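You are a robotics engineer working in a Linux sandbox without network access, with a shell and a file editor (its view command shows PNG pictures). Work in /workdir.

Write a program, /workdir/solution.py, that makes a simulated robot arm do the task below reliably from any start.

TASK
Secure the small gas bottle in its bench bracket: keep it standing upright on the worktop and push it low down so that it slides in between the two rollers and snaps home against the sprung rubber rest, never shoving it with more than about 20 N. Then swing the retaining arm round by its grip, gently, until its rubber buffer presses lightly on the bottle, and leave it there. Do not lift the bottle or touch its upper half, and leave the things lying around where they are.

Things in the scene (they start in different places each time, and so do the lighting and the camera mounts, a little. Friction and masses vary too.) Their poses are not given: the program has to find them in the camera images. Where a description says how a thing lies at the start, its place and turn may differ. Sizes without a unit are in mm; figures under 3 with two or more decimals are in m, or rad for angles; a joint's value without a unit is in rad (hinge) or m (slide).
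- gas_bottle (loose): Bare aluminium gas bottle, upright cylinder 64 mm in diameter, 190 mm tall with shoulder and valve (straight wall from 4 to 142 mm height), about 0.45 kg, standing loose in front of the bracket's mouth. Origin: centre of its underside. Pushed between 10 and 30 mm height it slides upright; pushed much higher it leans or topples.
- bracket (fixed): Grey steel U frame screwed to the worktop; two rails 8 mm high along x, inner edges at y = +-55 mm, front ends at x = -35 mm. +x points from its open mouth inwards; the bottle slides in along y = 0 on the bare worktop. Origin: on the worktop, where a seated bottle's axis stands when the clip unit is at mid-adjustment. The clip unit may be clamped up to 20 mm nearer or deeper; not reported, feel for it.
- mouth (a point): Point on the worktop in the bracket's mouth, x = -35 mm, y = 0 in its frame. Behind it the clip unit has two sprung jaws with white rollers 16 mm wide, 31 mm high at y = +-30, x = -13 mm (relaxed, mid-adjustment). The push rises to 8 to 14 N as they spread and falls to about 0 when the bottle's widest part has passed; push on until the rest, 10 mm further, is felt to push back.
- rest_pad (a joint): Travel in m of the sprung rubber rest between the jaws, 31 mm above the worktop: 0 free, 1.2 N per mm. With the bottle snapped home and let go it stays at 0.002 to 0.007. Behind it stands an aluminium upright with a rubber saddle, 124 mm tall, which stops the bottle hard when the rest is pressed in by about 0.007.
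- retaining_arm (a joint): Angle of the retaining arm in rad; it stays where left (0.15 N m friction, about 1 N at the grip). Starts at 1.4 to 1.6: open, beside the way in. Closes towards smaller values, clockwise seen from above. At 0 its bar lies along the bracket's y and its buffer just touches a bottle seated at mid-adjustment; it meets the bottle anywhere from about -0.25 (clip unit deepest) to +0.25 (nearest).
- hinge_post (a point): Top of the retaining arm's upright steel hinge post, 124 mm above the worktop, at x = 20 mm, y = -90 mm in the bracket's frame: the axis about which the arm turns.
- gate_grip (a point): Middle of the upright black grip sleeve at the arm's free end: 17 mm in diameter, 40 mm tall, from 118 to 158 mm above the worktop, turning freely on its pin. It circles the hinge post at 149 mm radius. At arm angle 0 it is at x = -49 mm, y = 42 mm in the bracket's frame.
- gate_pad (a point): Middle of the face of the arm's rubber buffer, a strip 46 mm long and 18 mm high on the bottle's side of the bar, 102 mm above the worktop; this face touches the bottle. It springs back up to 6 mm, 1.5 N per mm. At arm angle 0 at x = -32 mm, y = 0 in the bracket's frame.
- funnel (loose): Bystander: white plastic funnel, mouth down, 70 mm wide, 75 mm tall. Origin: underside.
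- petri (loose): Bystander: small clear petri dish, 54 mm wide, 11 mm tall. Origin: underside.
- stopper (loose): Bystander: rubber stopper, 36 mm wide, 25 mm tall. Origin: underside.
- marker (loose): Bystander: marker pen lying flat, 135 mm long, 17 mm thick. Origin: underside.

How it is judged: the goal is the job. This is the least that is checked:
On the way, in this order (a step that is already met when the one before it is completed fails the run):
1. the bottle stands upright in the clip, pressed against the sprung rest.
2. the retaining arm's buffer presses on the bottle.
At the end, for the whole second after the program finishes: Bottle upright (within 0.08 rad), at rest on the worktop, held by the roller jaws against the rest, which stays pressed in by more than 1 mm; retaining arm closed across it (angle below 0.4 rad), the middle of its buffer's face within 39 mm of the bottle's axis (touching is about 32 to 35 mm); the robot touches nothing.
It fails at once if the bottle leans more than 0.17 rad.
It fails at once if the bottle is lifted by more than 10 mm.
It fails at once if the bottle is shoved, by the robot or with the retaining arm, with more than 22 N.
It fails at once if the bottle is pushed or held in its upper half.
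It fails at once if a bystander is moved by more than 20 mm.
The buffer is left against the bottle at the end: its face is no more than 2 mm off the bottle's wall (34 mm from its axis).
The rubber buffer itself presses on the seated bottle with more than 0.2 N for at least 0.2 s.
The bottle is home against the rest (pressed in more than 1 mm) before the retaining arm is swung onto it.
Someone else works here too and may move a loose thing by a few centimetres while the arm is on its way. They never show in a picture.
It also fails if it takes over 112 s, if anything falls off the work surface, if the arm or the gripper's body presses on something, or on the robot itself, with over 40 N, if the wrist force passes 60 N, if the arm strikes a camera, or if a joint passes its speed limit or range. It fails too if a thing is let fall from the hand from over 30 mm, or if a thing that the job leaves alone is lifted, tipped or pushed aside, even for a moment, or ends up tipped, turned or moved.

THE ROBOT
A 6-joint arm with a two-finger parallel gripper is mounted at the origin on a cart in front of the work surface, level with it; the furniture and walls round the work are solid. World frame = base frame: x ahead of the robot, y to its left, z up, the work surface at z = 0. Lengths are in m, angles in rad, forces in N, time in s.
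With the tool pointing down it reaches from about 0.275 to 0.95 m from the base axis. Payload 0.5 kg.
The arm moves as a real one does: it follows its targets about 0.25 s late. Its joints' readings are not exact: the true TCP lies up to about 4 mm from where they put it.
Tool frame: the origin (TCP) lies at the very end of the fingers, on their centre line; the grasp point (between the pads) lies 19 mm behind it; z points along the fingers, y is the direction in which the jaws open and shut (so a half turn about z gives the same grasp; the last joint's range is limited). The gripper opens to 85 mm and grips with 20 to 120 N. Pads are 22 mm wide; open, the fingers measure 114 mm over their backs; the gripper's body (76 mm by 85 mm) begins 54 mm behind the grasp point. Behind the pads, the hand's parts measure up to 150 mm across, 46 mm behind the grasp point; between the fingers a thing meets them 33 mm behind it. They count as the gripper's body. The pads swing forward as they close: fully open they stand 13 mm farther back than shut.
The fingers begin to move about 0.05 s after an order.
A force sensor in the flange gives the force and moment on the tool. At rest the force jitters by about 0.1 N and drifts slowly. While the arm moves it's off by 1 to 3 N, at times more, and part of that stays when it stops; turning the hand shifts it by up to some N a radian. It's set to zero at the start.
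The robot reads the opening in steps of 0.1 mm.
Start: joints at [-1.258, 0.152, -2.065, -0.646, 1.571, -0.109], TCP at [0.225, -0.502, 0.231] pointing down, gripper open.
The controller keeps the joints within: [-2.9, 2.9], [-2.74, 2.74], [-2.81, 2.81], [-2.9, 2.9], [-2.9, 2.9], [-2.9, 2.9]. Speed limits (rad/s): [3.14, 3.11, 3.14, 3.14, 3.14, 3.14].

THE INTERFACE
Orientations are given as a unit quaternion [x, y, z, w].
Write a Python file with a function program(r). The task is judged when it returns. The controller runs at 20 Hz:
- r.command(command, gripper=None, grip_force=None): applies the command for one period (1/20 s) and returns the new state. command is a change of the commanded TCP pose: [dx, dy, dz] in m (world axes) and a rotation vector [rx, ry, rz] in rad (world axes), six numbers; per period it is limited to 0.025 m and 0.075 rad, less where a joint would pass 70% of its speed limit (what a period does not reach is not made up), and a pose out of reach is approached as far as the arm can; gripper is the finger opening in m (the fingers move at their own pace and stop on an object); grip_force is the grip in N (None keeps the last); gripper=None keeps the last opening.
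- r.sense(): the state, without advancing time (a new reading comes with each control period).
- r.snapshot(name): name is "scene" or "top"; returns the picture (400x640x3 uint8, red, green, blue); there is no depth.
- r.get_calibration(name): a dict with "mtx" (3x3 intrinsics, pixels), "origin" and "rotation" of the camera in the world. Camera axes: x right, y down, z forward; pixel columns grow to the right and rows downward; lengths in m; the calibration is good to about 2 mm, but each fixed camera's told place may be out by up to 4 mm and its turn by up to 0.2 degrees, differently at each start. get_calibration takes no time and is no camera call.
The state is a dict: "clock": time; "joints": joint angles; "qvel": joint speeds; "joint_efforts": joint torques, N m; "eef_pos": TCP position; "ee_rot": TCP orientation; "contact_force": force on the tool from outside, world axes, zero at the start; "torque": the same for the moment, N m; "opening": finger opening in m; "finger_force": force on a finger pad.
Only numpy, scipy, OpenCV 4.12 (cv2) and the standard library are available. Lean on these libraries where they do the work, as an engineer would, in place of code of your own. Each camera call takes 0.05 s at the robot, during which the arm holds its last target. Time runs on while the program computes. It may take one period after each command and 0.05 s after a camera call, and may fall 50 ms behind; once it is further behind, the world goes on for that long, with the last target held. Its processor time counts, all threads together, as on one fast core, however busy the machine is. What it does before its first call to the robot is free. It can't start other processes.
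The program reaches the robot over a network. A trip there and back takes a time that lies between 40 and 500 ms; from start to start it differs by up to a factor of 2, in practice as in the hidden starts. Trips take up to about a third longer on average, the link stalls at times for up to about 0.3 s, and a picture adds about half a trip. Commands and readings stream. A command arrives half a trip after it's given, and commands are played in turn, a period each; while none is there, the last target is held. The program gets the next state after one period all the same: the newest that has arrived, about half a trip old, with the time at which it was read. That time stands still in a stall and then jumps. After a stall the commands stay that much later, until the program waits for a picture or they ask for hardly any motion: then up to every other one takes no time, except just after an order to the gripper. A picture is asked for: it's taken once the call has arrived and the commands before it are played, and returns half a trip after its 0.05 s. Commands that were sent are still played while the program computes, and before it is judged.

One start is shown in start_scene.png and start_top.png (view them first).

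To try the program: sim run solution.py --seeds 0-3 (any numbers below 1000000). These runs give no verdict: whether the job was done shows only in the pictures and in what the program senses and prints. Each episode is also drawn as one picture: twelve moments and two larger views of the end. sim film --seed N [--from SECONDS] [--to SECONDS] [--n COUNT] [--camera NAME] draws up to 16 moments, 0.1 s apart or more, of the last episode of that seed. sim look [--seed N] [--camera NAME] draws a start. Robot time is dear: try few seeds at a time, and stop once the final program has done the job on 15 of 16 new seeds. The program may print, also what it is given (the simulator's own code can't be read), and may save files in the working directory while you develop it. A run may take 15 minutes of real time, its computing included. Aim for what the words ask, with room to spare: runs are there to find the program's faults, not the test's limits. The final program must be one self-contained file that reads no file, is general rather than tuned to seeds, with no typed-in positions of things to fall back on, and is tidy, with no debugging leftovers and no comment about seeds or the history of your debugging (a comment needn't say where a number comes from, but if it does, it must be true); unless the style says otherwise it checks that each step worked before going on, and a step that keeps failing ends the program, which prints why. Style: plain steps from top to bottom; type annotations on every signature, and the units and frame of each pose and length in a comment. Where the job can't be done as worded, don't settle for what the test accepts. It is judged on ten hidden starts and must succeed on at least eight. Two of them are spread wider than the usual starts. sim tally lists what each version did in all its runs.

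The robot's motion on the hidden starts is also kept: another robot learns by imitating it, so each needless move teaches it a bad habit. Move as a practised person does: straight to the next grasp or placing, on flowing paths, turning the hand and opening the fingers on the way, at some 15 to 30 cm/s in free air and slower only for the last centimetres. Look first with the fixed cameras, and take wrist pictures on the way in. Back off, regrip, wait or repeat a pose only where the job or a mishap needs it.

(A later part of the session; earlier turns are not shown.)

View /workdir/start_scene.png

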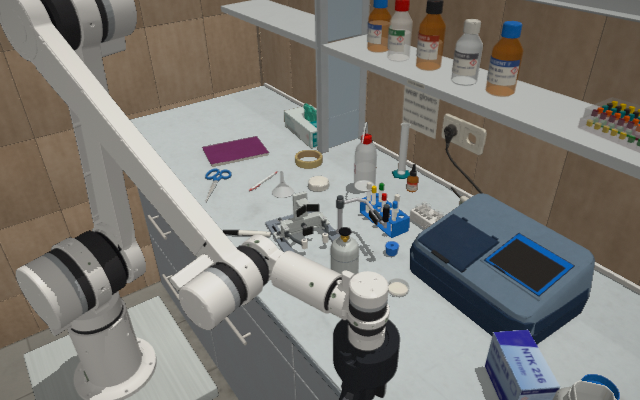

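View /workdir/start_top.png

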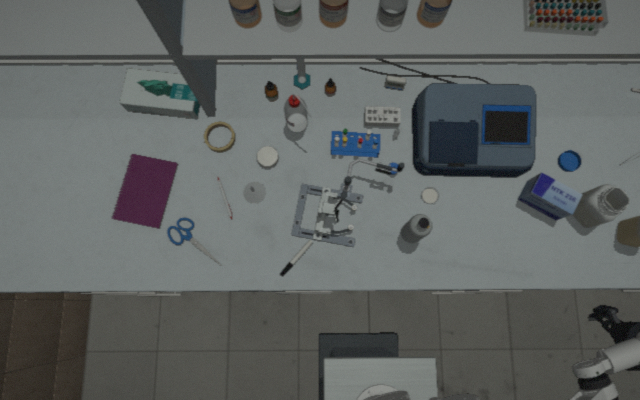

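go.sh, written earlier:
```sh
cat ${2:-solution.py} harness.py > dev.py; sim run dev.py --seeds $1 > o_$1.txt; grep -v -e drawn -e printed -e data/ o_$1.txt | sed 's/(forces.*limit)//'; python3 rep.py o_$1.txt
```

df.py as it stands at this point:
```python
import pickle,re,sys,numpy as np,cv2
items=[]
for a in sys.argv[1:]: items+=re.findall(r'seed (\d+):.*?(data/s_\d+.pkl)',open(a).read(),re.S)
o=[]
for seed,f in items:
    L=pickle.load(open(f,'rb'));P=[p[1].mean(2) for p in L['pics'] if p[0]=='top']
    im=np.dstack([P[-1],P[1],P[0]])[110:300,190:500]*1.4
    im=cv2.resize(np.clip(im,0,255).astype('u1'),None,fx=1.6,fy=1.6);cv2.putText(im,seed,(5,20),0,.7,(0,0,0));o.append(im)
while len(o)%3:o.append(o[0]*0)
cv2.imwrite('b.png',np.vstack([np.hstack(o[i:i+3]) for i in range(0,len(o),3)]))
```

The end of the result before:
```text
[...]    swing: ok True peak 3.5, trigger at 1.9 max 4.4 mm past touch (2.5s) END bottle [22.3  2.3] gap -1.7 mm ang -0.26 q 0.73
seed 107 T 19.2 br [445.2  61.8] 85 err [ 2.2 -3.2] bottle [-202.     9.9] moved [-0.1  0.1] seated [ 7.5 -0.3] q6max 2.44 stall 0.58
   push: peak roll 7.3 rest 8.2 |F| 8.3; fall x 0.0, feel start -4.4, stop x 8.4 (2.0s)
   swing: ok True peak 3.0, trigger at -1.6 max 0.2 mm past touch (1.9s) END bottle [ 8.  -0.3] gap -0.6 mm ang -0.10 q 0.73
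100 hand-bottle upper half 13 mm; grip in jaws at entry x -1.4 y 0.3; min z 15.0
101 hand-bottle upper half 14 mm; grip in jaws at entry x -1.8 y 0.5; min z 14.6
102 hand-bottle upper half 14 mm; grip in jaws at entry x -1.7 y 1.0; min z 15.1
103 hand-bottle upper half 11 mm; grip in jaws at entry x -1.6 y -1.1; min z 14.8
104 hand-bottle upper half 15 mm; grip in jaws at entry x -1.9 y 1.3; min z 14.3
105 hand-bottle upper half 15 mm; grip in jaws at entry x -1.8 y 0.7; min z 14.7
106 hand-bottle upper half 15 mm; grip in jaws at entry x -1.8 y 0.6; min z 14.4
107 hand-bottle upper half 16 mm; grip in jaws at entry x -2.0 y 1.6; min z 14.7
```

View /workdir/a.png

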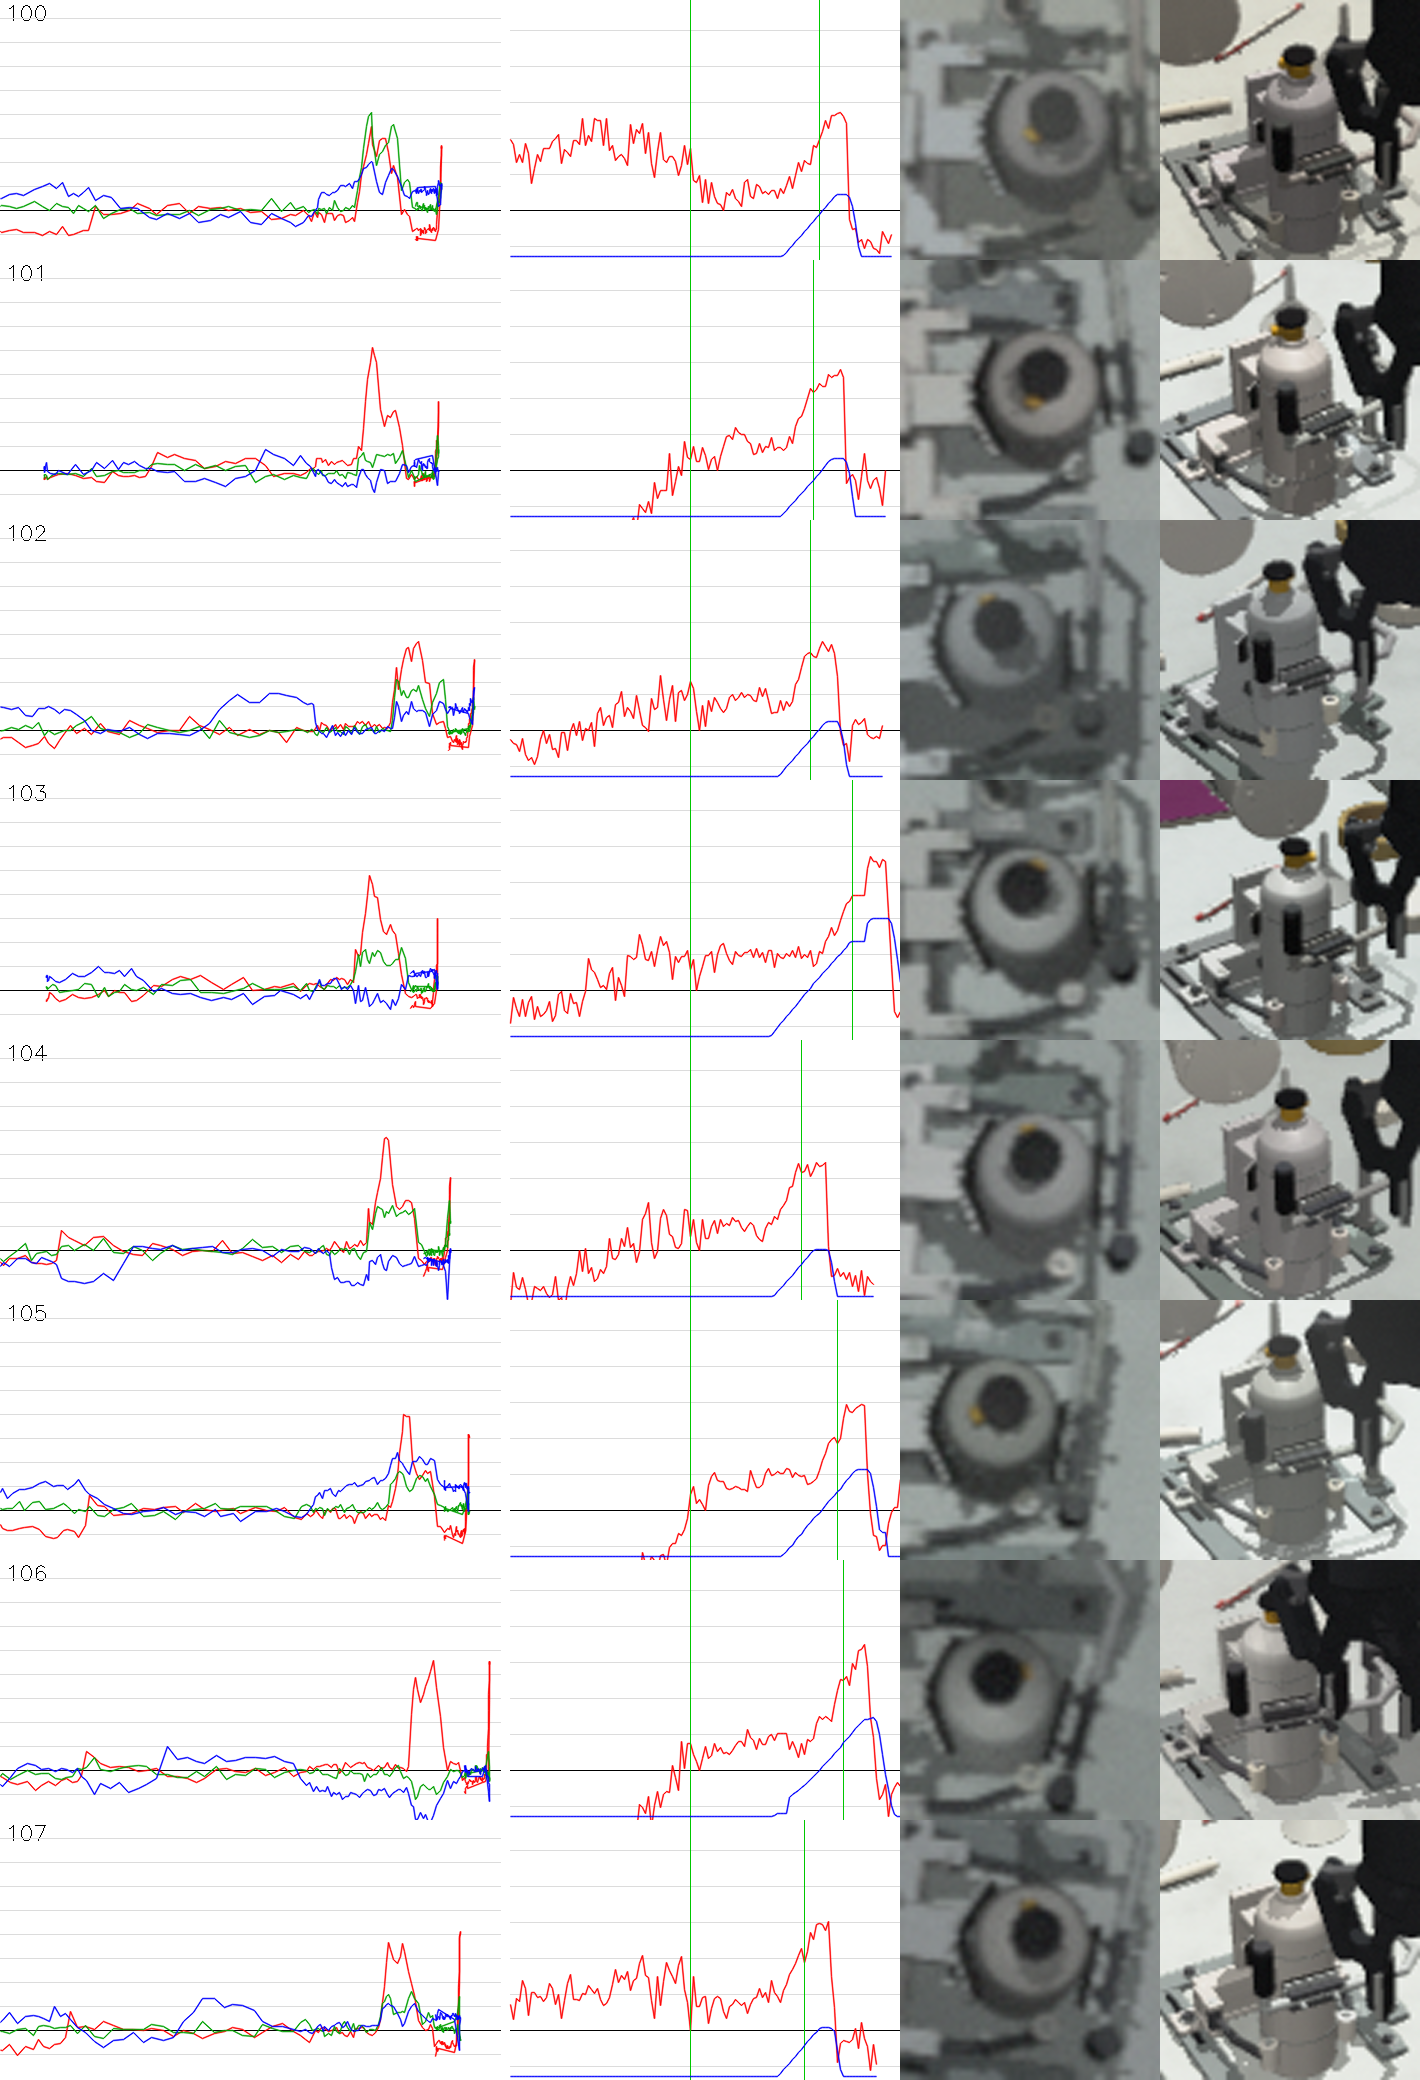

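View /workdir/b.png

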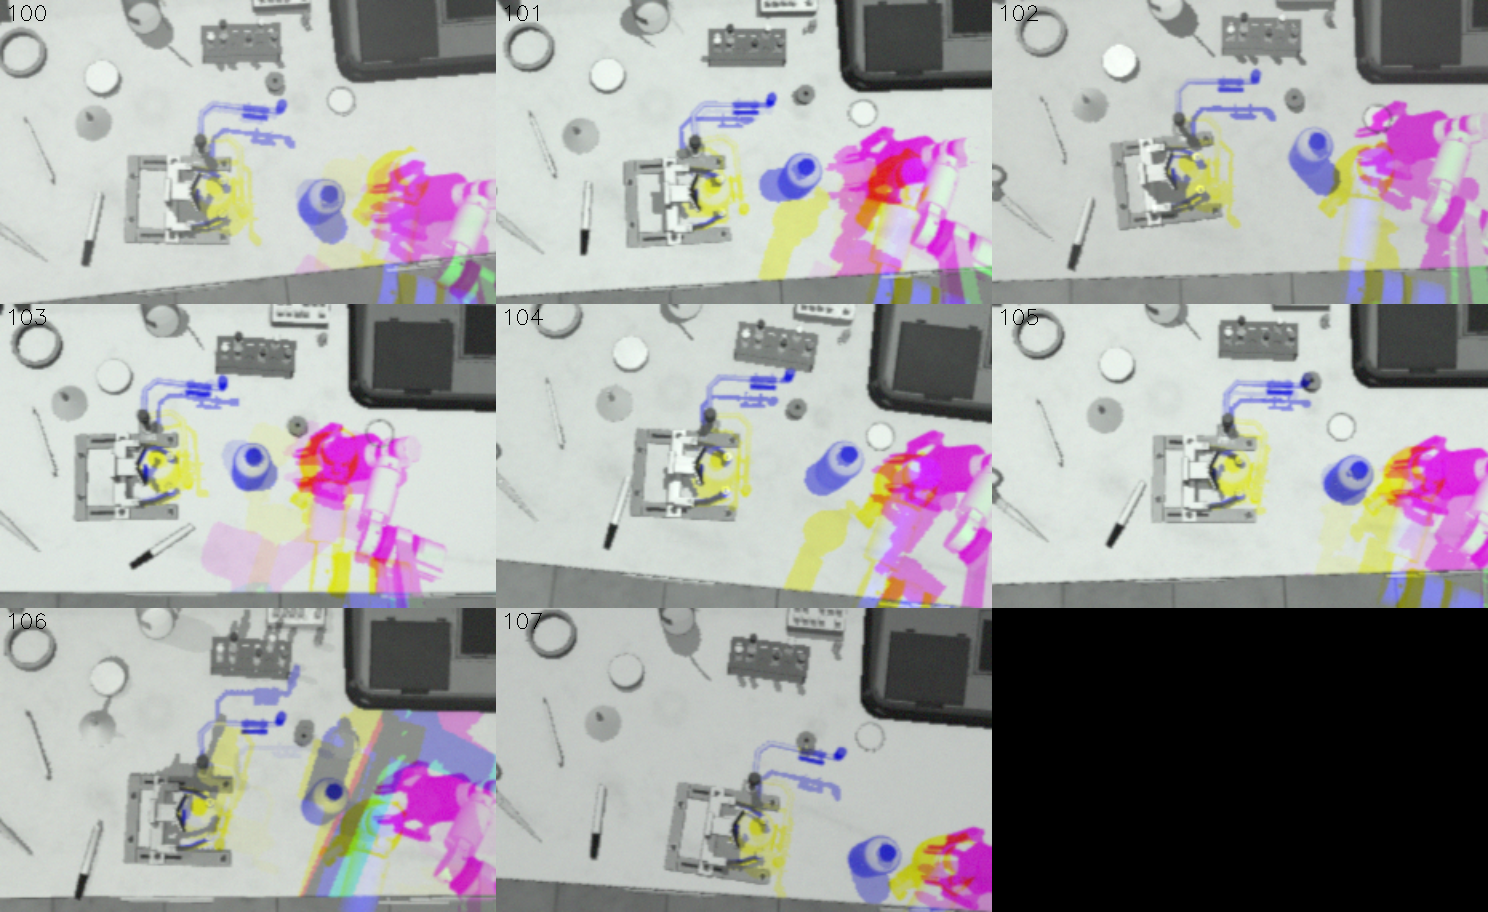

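```bash
cd /workdir; sh go.sh 108-115; python3 clr.py o_108-115.txt; python3 df.py o_108-115.txt
```

View /workdir/a.png

View /workdir/b.png

```text
seed 108: ran (21.72 s, 0.14 s of it while the program computed)
  peaks : {'wrist_N': 8.73, 'joint_speed': 0.28}
    The bottle is seated and the retaining arm is closed on it.
seed 109: ran (22.77 s, 0.16 s of it while the program computed)
  peaks : {'wrist_N': 10.74, 'joint_speed': 0.25}
    The bottle is seated and the retaining arm is closed on it.
seed 110: ran (22.42 s, 0.17 s of it while the program computed)
  peaks : {'wrist_N': 9.26, 'joint_speed': 0.23}
    The bottle is seated and the retaining arm is closed on it.
seed 111: ran (24.02 s, 0.16 s of it while the program computed)
  peaks : {'wrist_N': 8.44, 'joint_speed': 0.23}
    The bottle is seated and the retaining arm is closed on it.
seed 112: ran (22.15 s, 0.14 s of it while the program computed)
  peaks : {'wrist_N': 10.94, 'joint_speed': 0.21}
    The bottle is seated and the retaining arm is closed on it.
seed 113: ran (22.3 s, 0.14 s of it while the program computed)
  peaks : {'wrist_N': 11.7, 'joint_speed': 0.22}
    The bottle is seated and the retaining arm is closed on it.
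seed 114: ran (22.25 s, 0.14 s of it while the program computed)
  peaks : {'wrist_N': 8.86, 'joint_speed': 0.21}
    The bottle is seated and the retaining arm is closed on it.
seed 115: ran (20.73 s, 0.15 s of it while the program computed)
  peaks : {'wrist_N': 9.81, 'joint_speed': 0.22}
    The bottle is seated and the retaining arm is closed on it.
8 run
seed 108 T 18.4 br [482.7 179.7] 84 err [ 0.6 -2.7] bottle [-189.9   21.5] moved [-0.1  0.1] seated [-13.4   0.8] q6max 2.44 stall 0.35
   push: peak roll 7.3 rest 6.6 |F| 7.6; fall x 0.0, feel start -20.3, stop x -8.8 (1.8s)
   swing: ok True peak 2.5, trigger at 1.4 max 3.0 mm past touch (2.3s) END bottle [-12.6   0.9] gap -2.1 mm ang 0.11 q 0.57
seed 109 T 19.4 br [507.3 180.3] 89 err [-1.1 -5.8] bottle [-202.7   23.7] moved [-0.3 -0.1] seated [-8.6 -0.1] q6max 2.40 stall 0.41
   push: peak roll 9.0 rest 7.8 |F| 9.7; fall x 0.0, feel start -18.7, stop x -5.5 (2.1s)
   swing: ok True peak 3.0, trigger at -0.0 max 1.9 mm past touch (2.1s) END bottle [-7.4  0.1] gap -0.6 mm ang 0.07 q 0.77
seed 110 T 18.9 br [487.3 137.4] 85 err [-5.4 -1.2] bottle [-193.1   15.4] moved [ 0.1 -0.1] seated [ 2.4 -0.5] q6max 2.53 stall 0.39
   push: peak roll 7.6 rest 5.1 |F| 7.8; fall x 0.0, feel start -9.0, stop x 4.4 (2.1s)
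   swing: ok True peak 3.2, trigger at -2.1 max -0.3 mm past touch (1.8s) END bottle [ 2.3 -0.2] gap -0.3 mm ang -0.03 q 0.68
seed 111 T 20.7 br [524.4 190. ] 92 err [ 0.6 -3.5] bottle [-204.1   10. ] moved [ 0.2 -0.7] seated [ 9.6 -0.1] q6max 2.62 stall 0.38
   push: peak roll 7.8 rest 7.3 |F| 8.2; fall x 0.0, feel start 0.3, stop x 12.6 (2.0s)
   swing: ok True peak 3.3, trigger at 2.9 max 4.5 mm past touch (2.6s) END bottle [10.6  0.2] gap -1.2 mm ang -0.13 q 0.80
seed 112 T 18.6 br [528.1  69.7] 93 err [3.1 2.7] bottle [-166.2  -10.9] moved [0.3 0.3] seated [-7.2  0.5] q6max 2.10 stall 0.40
   push: peak roll 8.9 rest 4.9 |F| 10.2; fall x 0.0, feel start -17.2, stop x -5.5 (1.9s)
   swing: ok True peak 3.7, trigger at -1.5 max 0.7 mm past touch (2.1s) END bottle [-6.1  0.9] gap -0.8 mm ang 0.06 q 0.78
seed 113 T 18.9 br [519.  106.2] 91 err [5.4 1.5] bottle [-207.3   14.5] moved [ 0.1 -0. ] seated [ 1.1 -0. ] q6max 2.34 stall 0.38
   push: peak roll 9.6 rest 6.0 |F| 9.7; fall x 0.0, feel start -8.6, stop x 2.8 (1.9s)
   swing: ok True peak 2.6, trigger at 0.2 max 1.9 mm past touch (2.1s) END bottle [1.1 0.2] gap -2.5 mm ang -0.04 q 0.64
seed 114 T 18.9 br [526.1  43. ] 93 err [-4.5 -4.2] bottle [-164.7  -27.7] moved [0.2 0. ] seated [ 6.1 -0.9] q6max 2.25 stall 0.37
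   push: peak roll 7.6 rest 6.2 |F| 8.3; fall x 0.0, feel start -4.6, stop x 5.9 (1.7s)
   swing: ok True peak 2.6, trigger at -1.1 max 0.7 mm past touch (1.9s) END bottle [ 7.1 -1. ] gap -1.6 mm ang -0.10 q 0.77
seed 115 T 17.6 br [433.5 110.4] 85 err [-1.3 -1.7] bottle [-174.7  -21.9] moved [0.1 0.1] seated [-14.9   1.7] q6max 2.23 stall 0.29
   push: peak roll 7.3 rest 5.2 |F| 7.9; fall x 0.0, feel start -25.9, stop x -13.0 (1.9s)
   swing: ok True peak 3.2, trigger at 0.7 max 2.2 mm past touch (2.1s) END bottle [-14.9   1.7] gap -1.8 mm ang 0.14 q 0.62
108 hand-bottle upper half 12 mm; grip in jaws at entry x -1.4 y -0.3; min z 14.7
109 hand-bottle upper half 14 mm; grip in jaws at entry x -1.5 y -1.3; min z 14.9
110 hand-bottle upper half 15 mm; grip in jaws at entry x -1.6 y -0.9; min z 15.0
111 hand-bottle upper half 14 mm; grip in jaws at entry x -1.5 y -1.4; min z 14.7
112 hand-bottle upper half 15 mm; grip in jaws at entry x -2.2 y 0.5; min z 14.5
113 hand-bottle upper half 15 mm; grip in jaws at entry x -2.0 y 1.0; min z 14.9
114 hand-bottle upper half 17 mm; grip in jaws at entry x -2.2 y 0.8; min z 14.5
115 hand-bottle upper half 15 mm; grip in jaws at entry x -2.1 y 1.7; min z 14.6
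```

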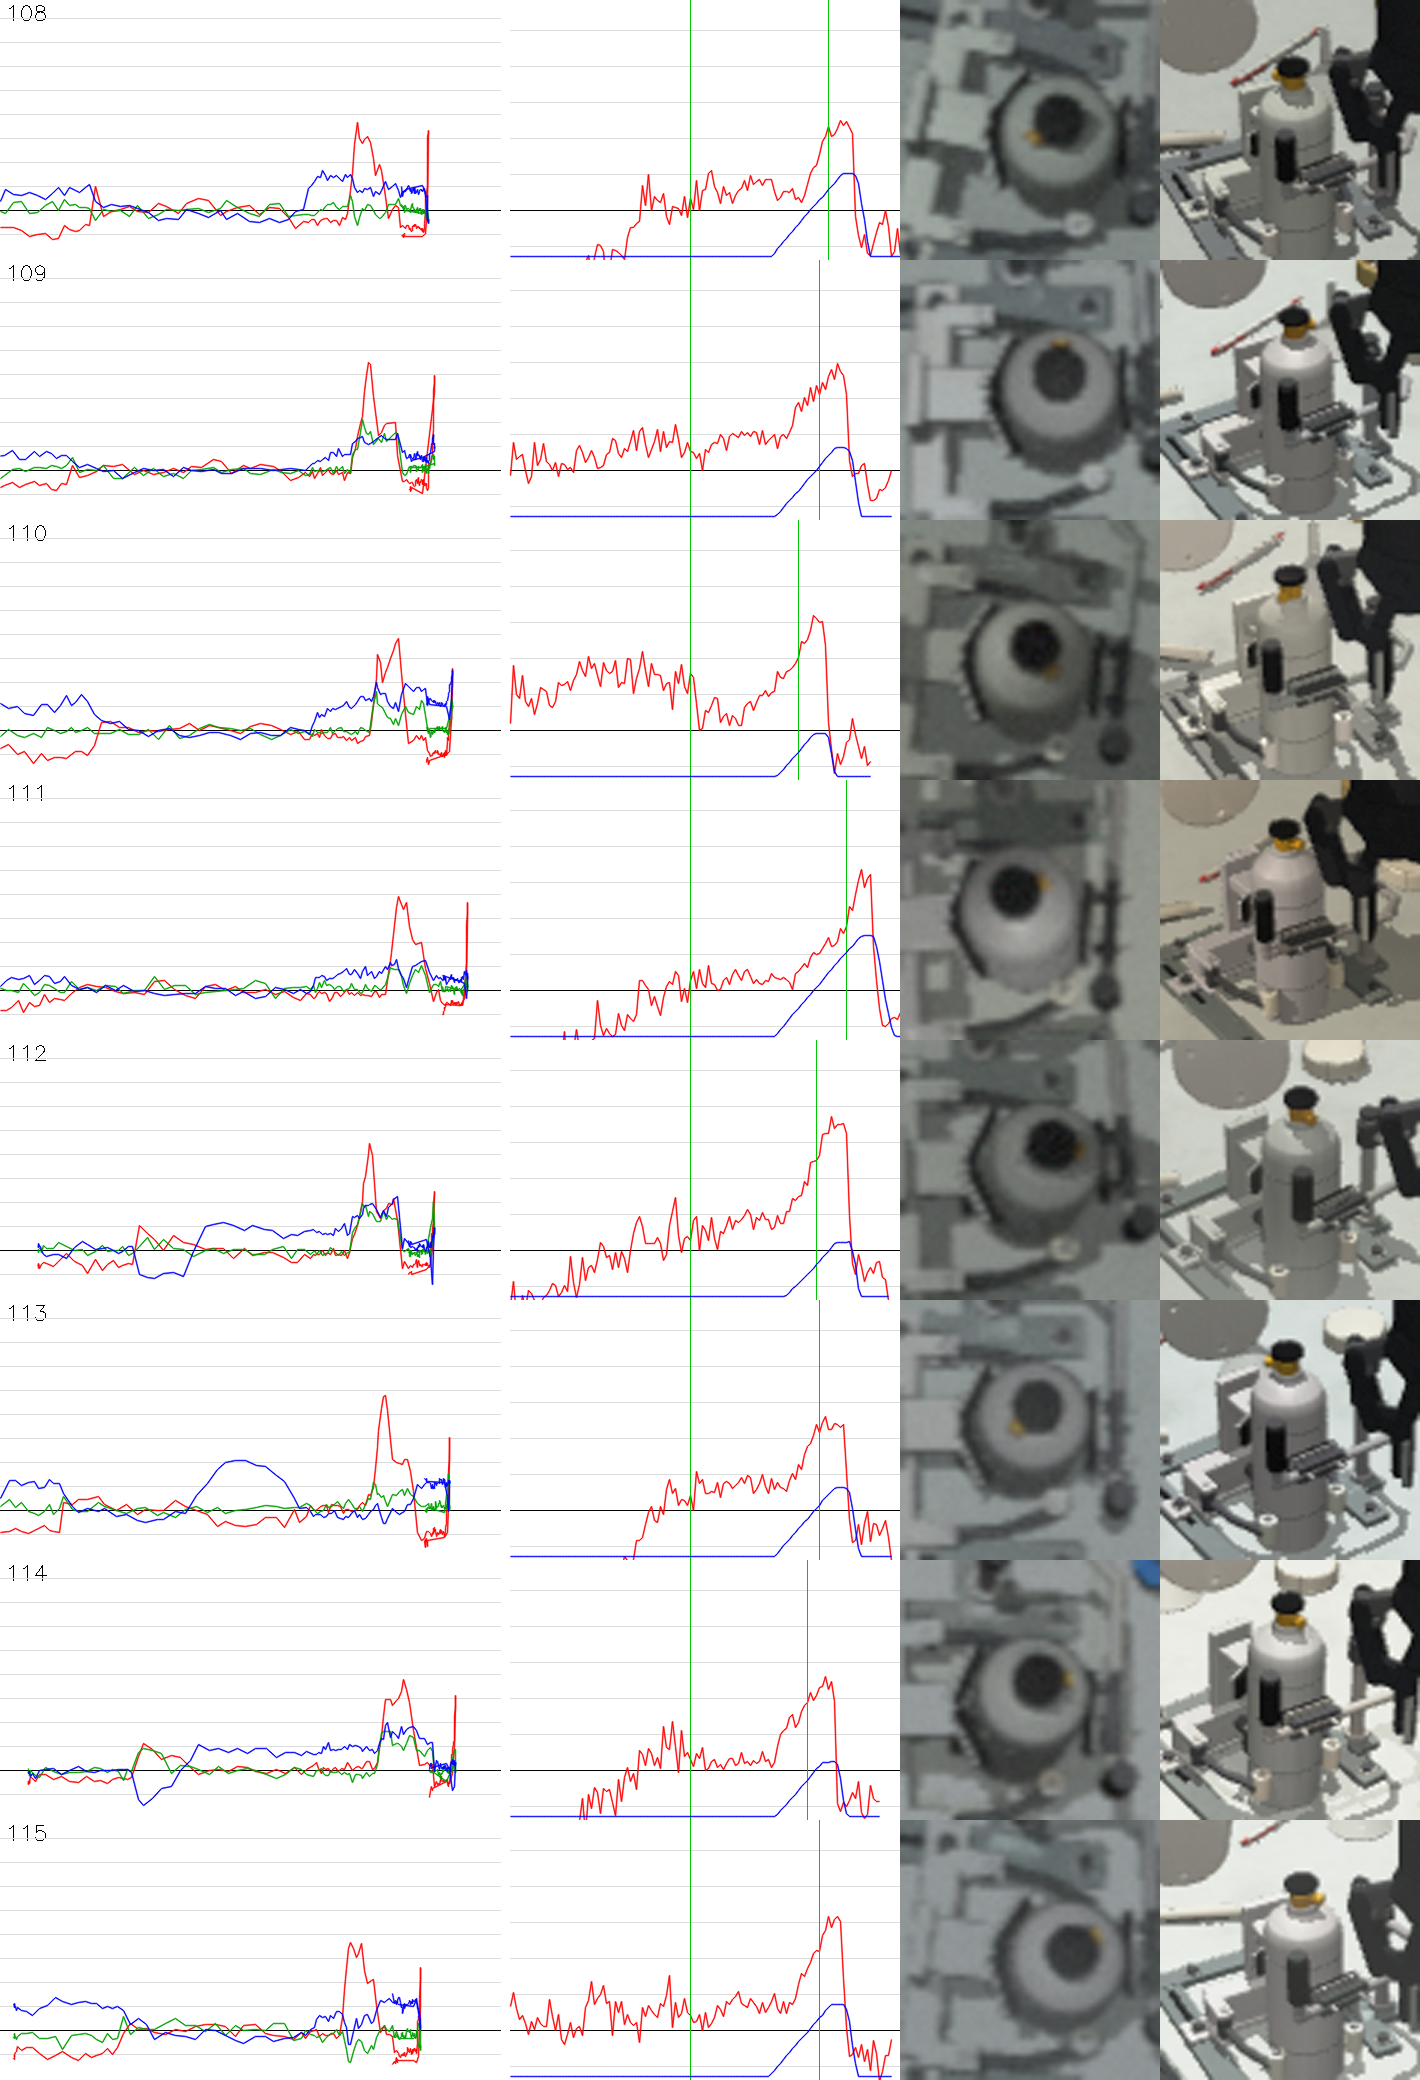

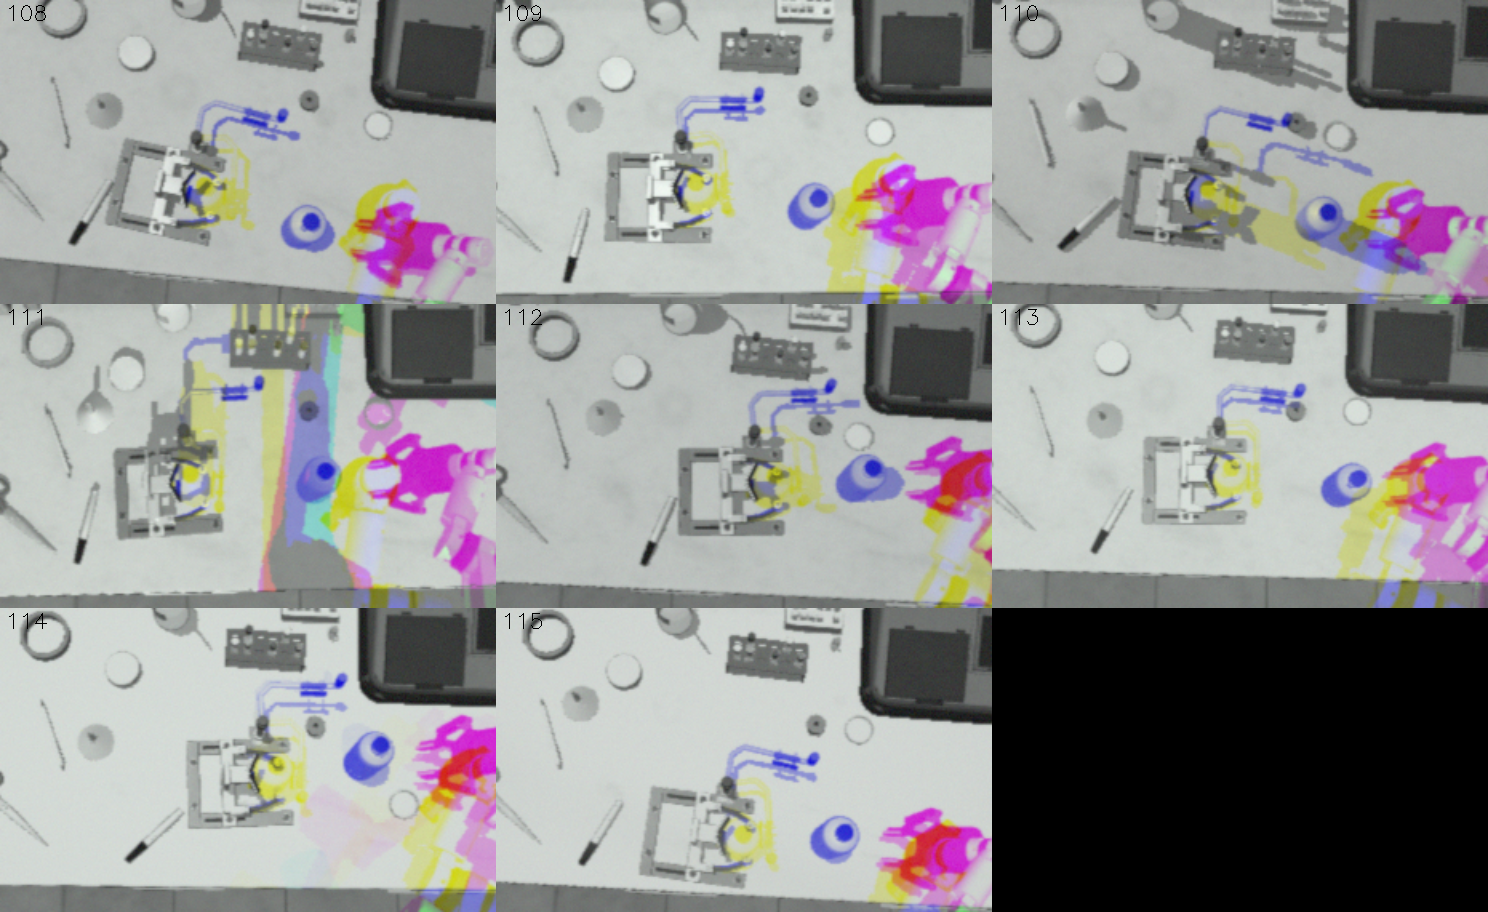

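```bash
cd /workdir; md5sum solution.py; sim run solution.py --seeds 116 | tee last.txt; cp $(grep -o '/workdir/pics/[^ ]*png' last.txt) last.png; sim tally | tail -25; grep -n -i -E 'seed|DBG|open\(' solution.py
```

View /workdir/last.png

```text
b17aa0987bc763dd5830742110af21e7  solution.py
seed 116: ran (19.69 s, 0.13 s of it while the program computed)
  peaks (forces smoothed over 0.04 s; joint_speed as a share of its limit): {'wrist_N': 9.62, 'joint_speed': 0.2}
  printed:
    The bottle is seated and the retaining arm is closed on it.
seed 116 drawn, picture: /workdir/pics/film_65_116.png
1 run
version 1, grab.py: 2 runs, on seeds 0-1; peak wrist force 0 N, highest fall 0 mm, largest shift of a thing to be left alone 0 mm
version 2, grab.py: 18 runs, on seeds 2-19; peak wrist force 0 N, highest fall 0 mm, largest shift of a thing to be left alone 0 mm
version 3, dev.py: 2 runs, on seeds 0-1; peak wrist force 18 N, highest fall 0 mm, largest shift of a thing to be left alone 0 mm
version 4, dev.py: 3 runs, on seeds 2-4; peak wrist force 11 N, highest fall 0 mm, largest shift of a thing to be left alone 0 mm
version 5, dev.py: 6 runs, on seeds 5-10; peak wrist force 12 N, highest fall 0 mm, largest shift of a thing to be left alone 0 mm
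version 6, dev.py: 6 runs, on seeds 11-16; peak wrist force 10 N, highest fall 0 mm, largest shift of a thing to be left alone 0 mm
version 7, dev.py: 3 runs, on seeds 17-19; peak wrist force 60 N, highest fall 0 mm, largest shift of a thing to be left alone 8 mm
version 8, dev.py: 4 runs, on seeds 17-20; peak wrist force 53 N, highest fall 0 mm, largest shift of a thing to be left alone 5 mm
version 9, dev.py: 4 runs, on seeds 2,17-19; peak wrist force 10 N, highest fall 0 mm, largest shift of a thing to be left alone 7 mm
version 10, dev.py: 16 runs, on seeds 100-115; peak wrist force 12 N, highest fall 0 mm, largest shift of a thing to be left alone 0 mm
version 11, solution.py as it stands: 1 runs, on seeds 116; peak wrist force 10 N, highest fall 0 mm, largest shift of a thing to be left alone 0 mm
```

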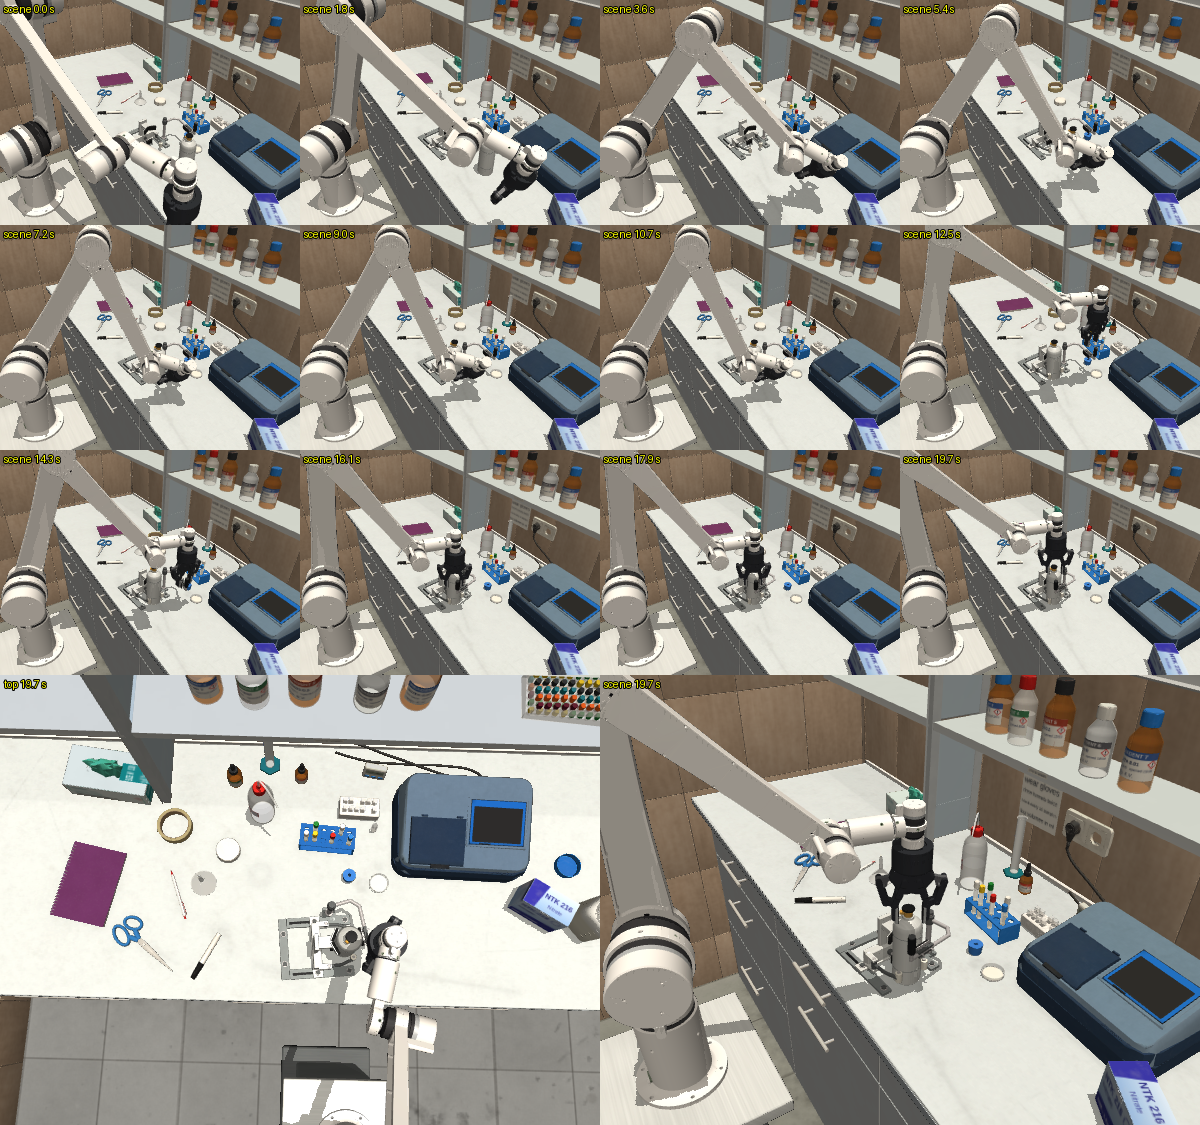

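```bash
cd /workdir; cat > df2.py <<'E'
import pickle,re,glob,numpy as np,cv2
G=[pickle.load(open(f,'rb')) for f in glob.glob('data/g_*')];o=[]
for a in('o_17-19.txt','o_2-2.txt'):
  for seed,f in re.findall(r'seed (\d+):.*?(data/s_\d+.pkl)',open(a).read(),re.S):
    L=pickle.load(open(f,'rb'));P=[p for p in L['pics'] if p[0]=='top'];g=min(G,key=lambda d:np.linalg.norm(d['top_cal']['origin']-P[0][2]['origin']))['top']
    row=[]
    for A,B in((g,P[0][1]),(P[0][1],P[-1][1])):
        A,B=A.mean(2),B.mean(2);im=np.dstack([B,A,A])[140:260,330:500]*1.4;im=cv2.resize(np.clip(im,0,255).astype('u1'),None,fx=3,fy=3);cv2.putText(im,seed,(5,20),0,.7,(0,0,0));row.append(im)
    o.append(np.hstack(row))
cv2.imwrite('b.png',np.vstack(o))
E
python3 df2.py
```

View /workdir/b.png

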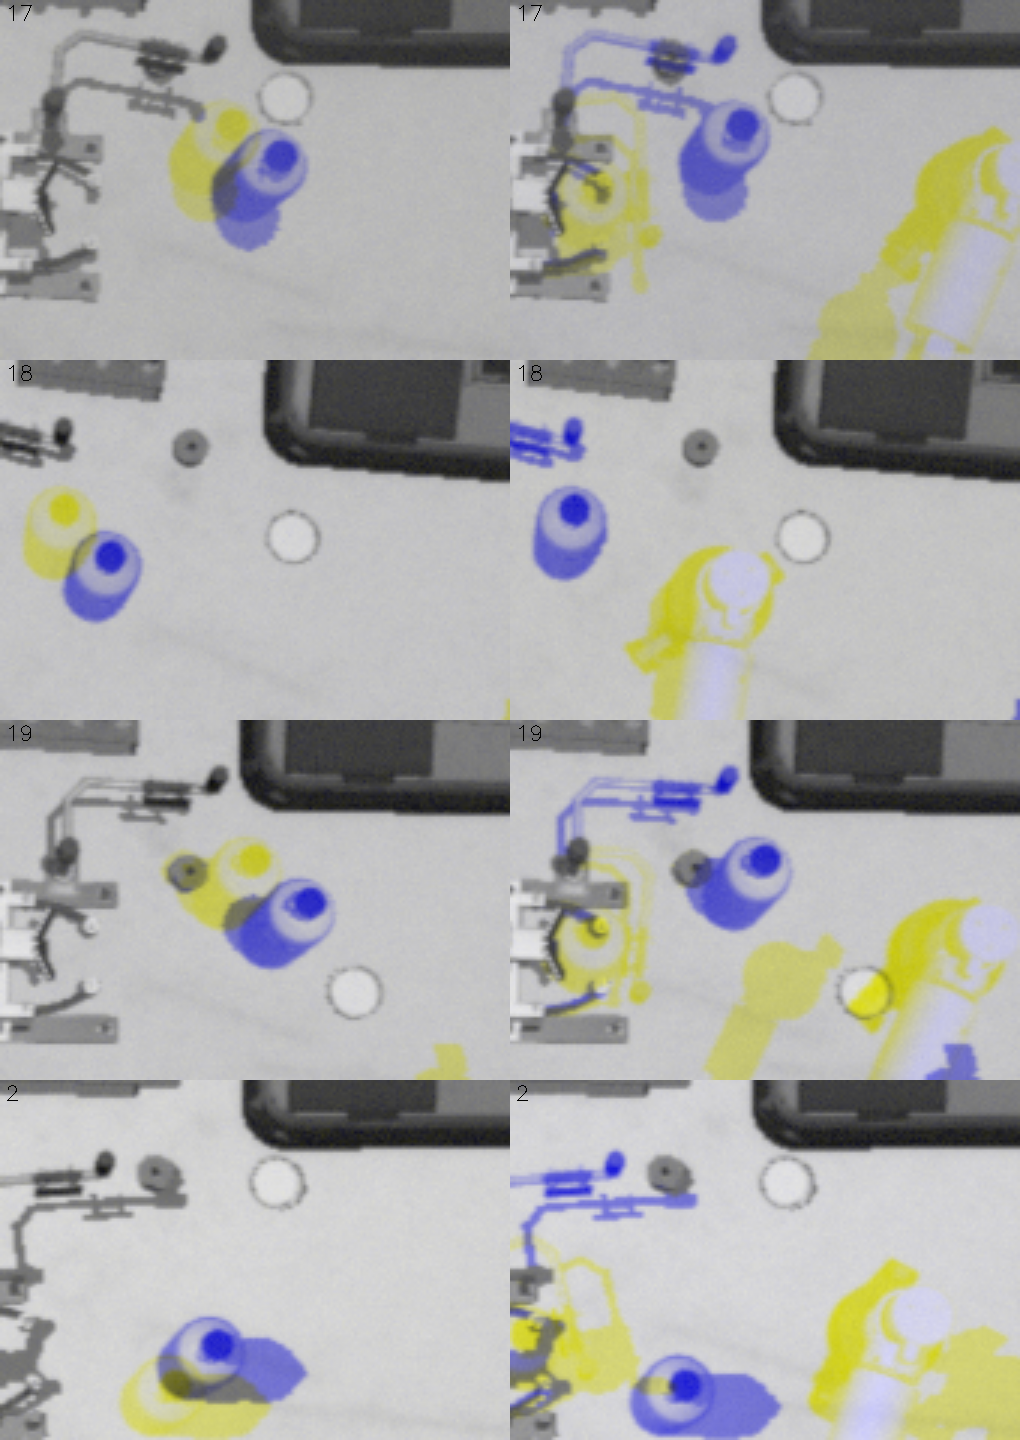

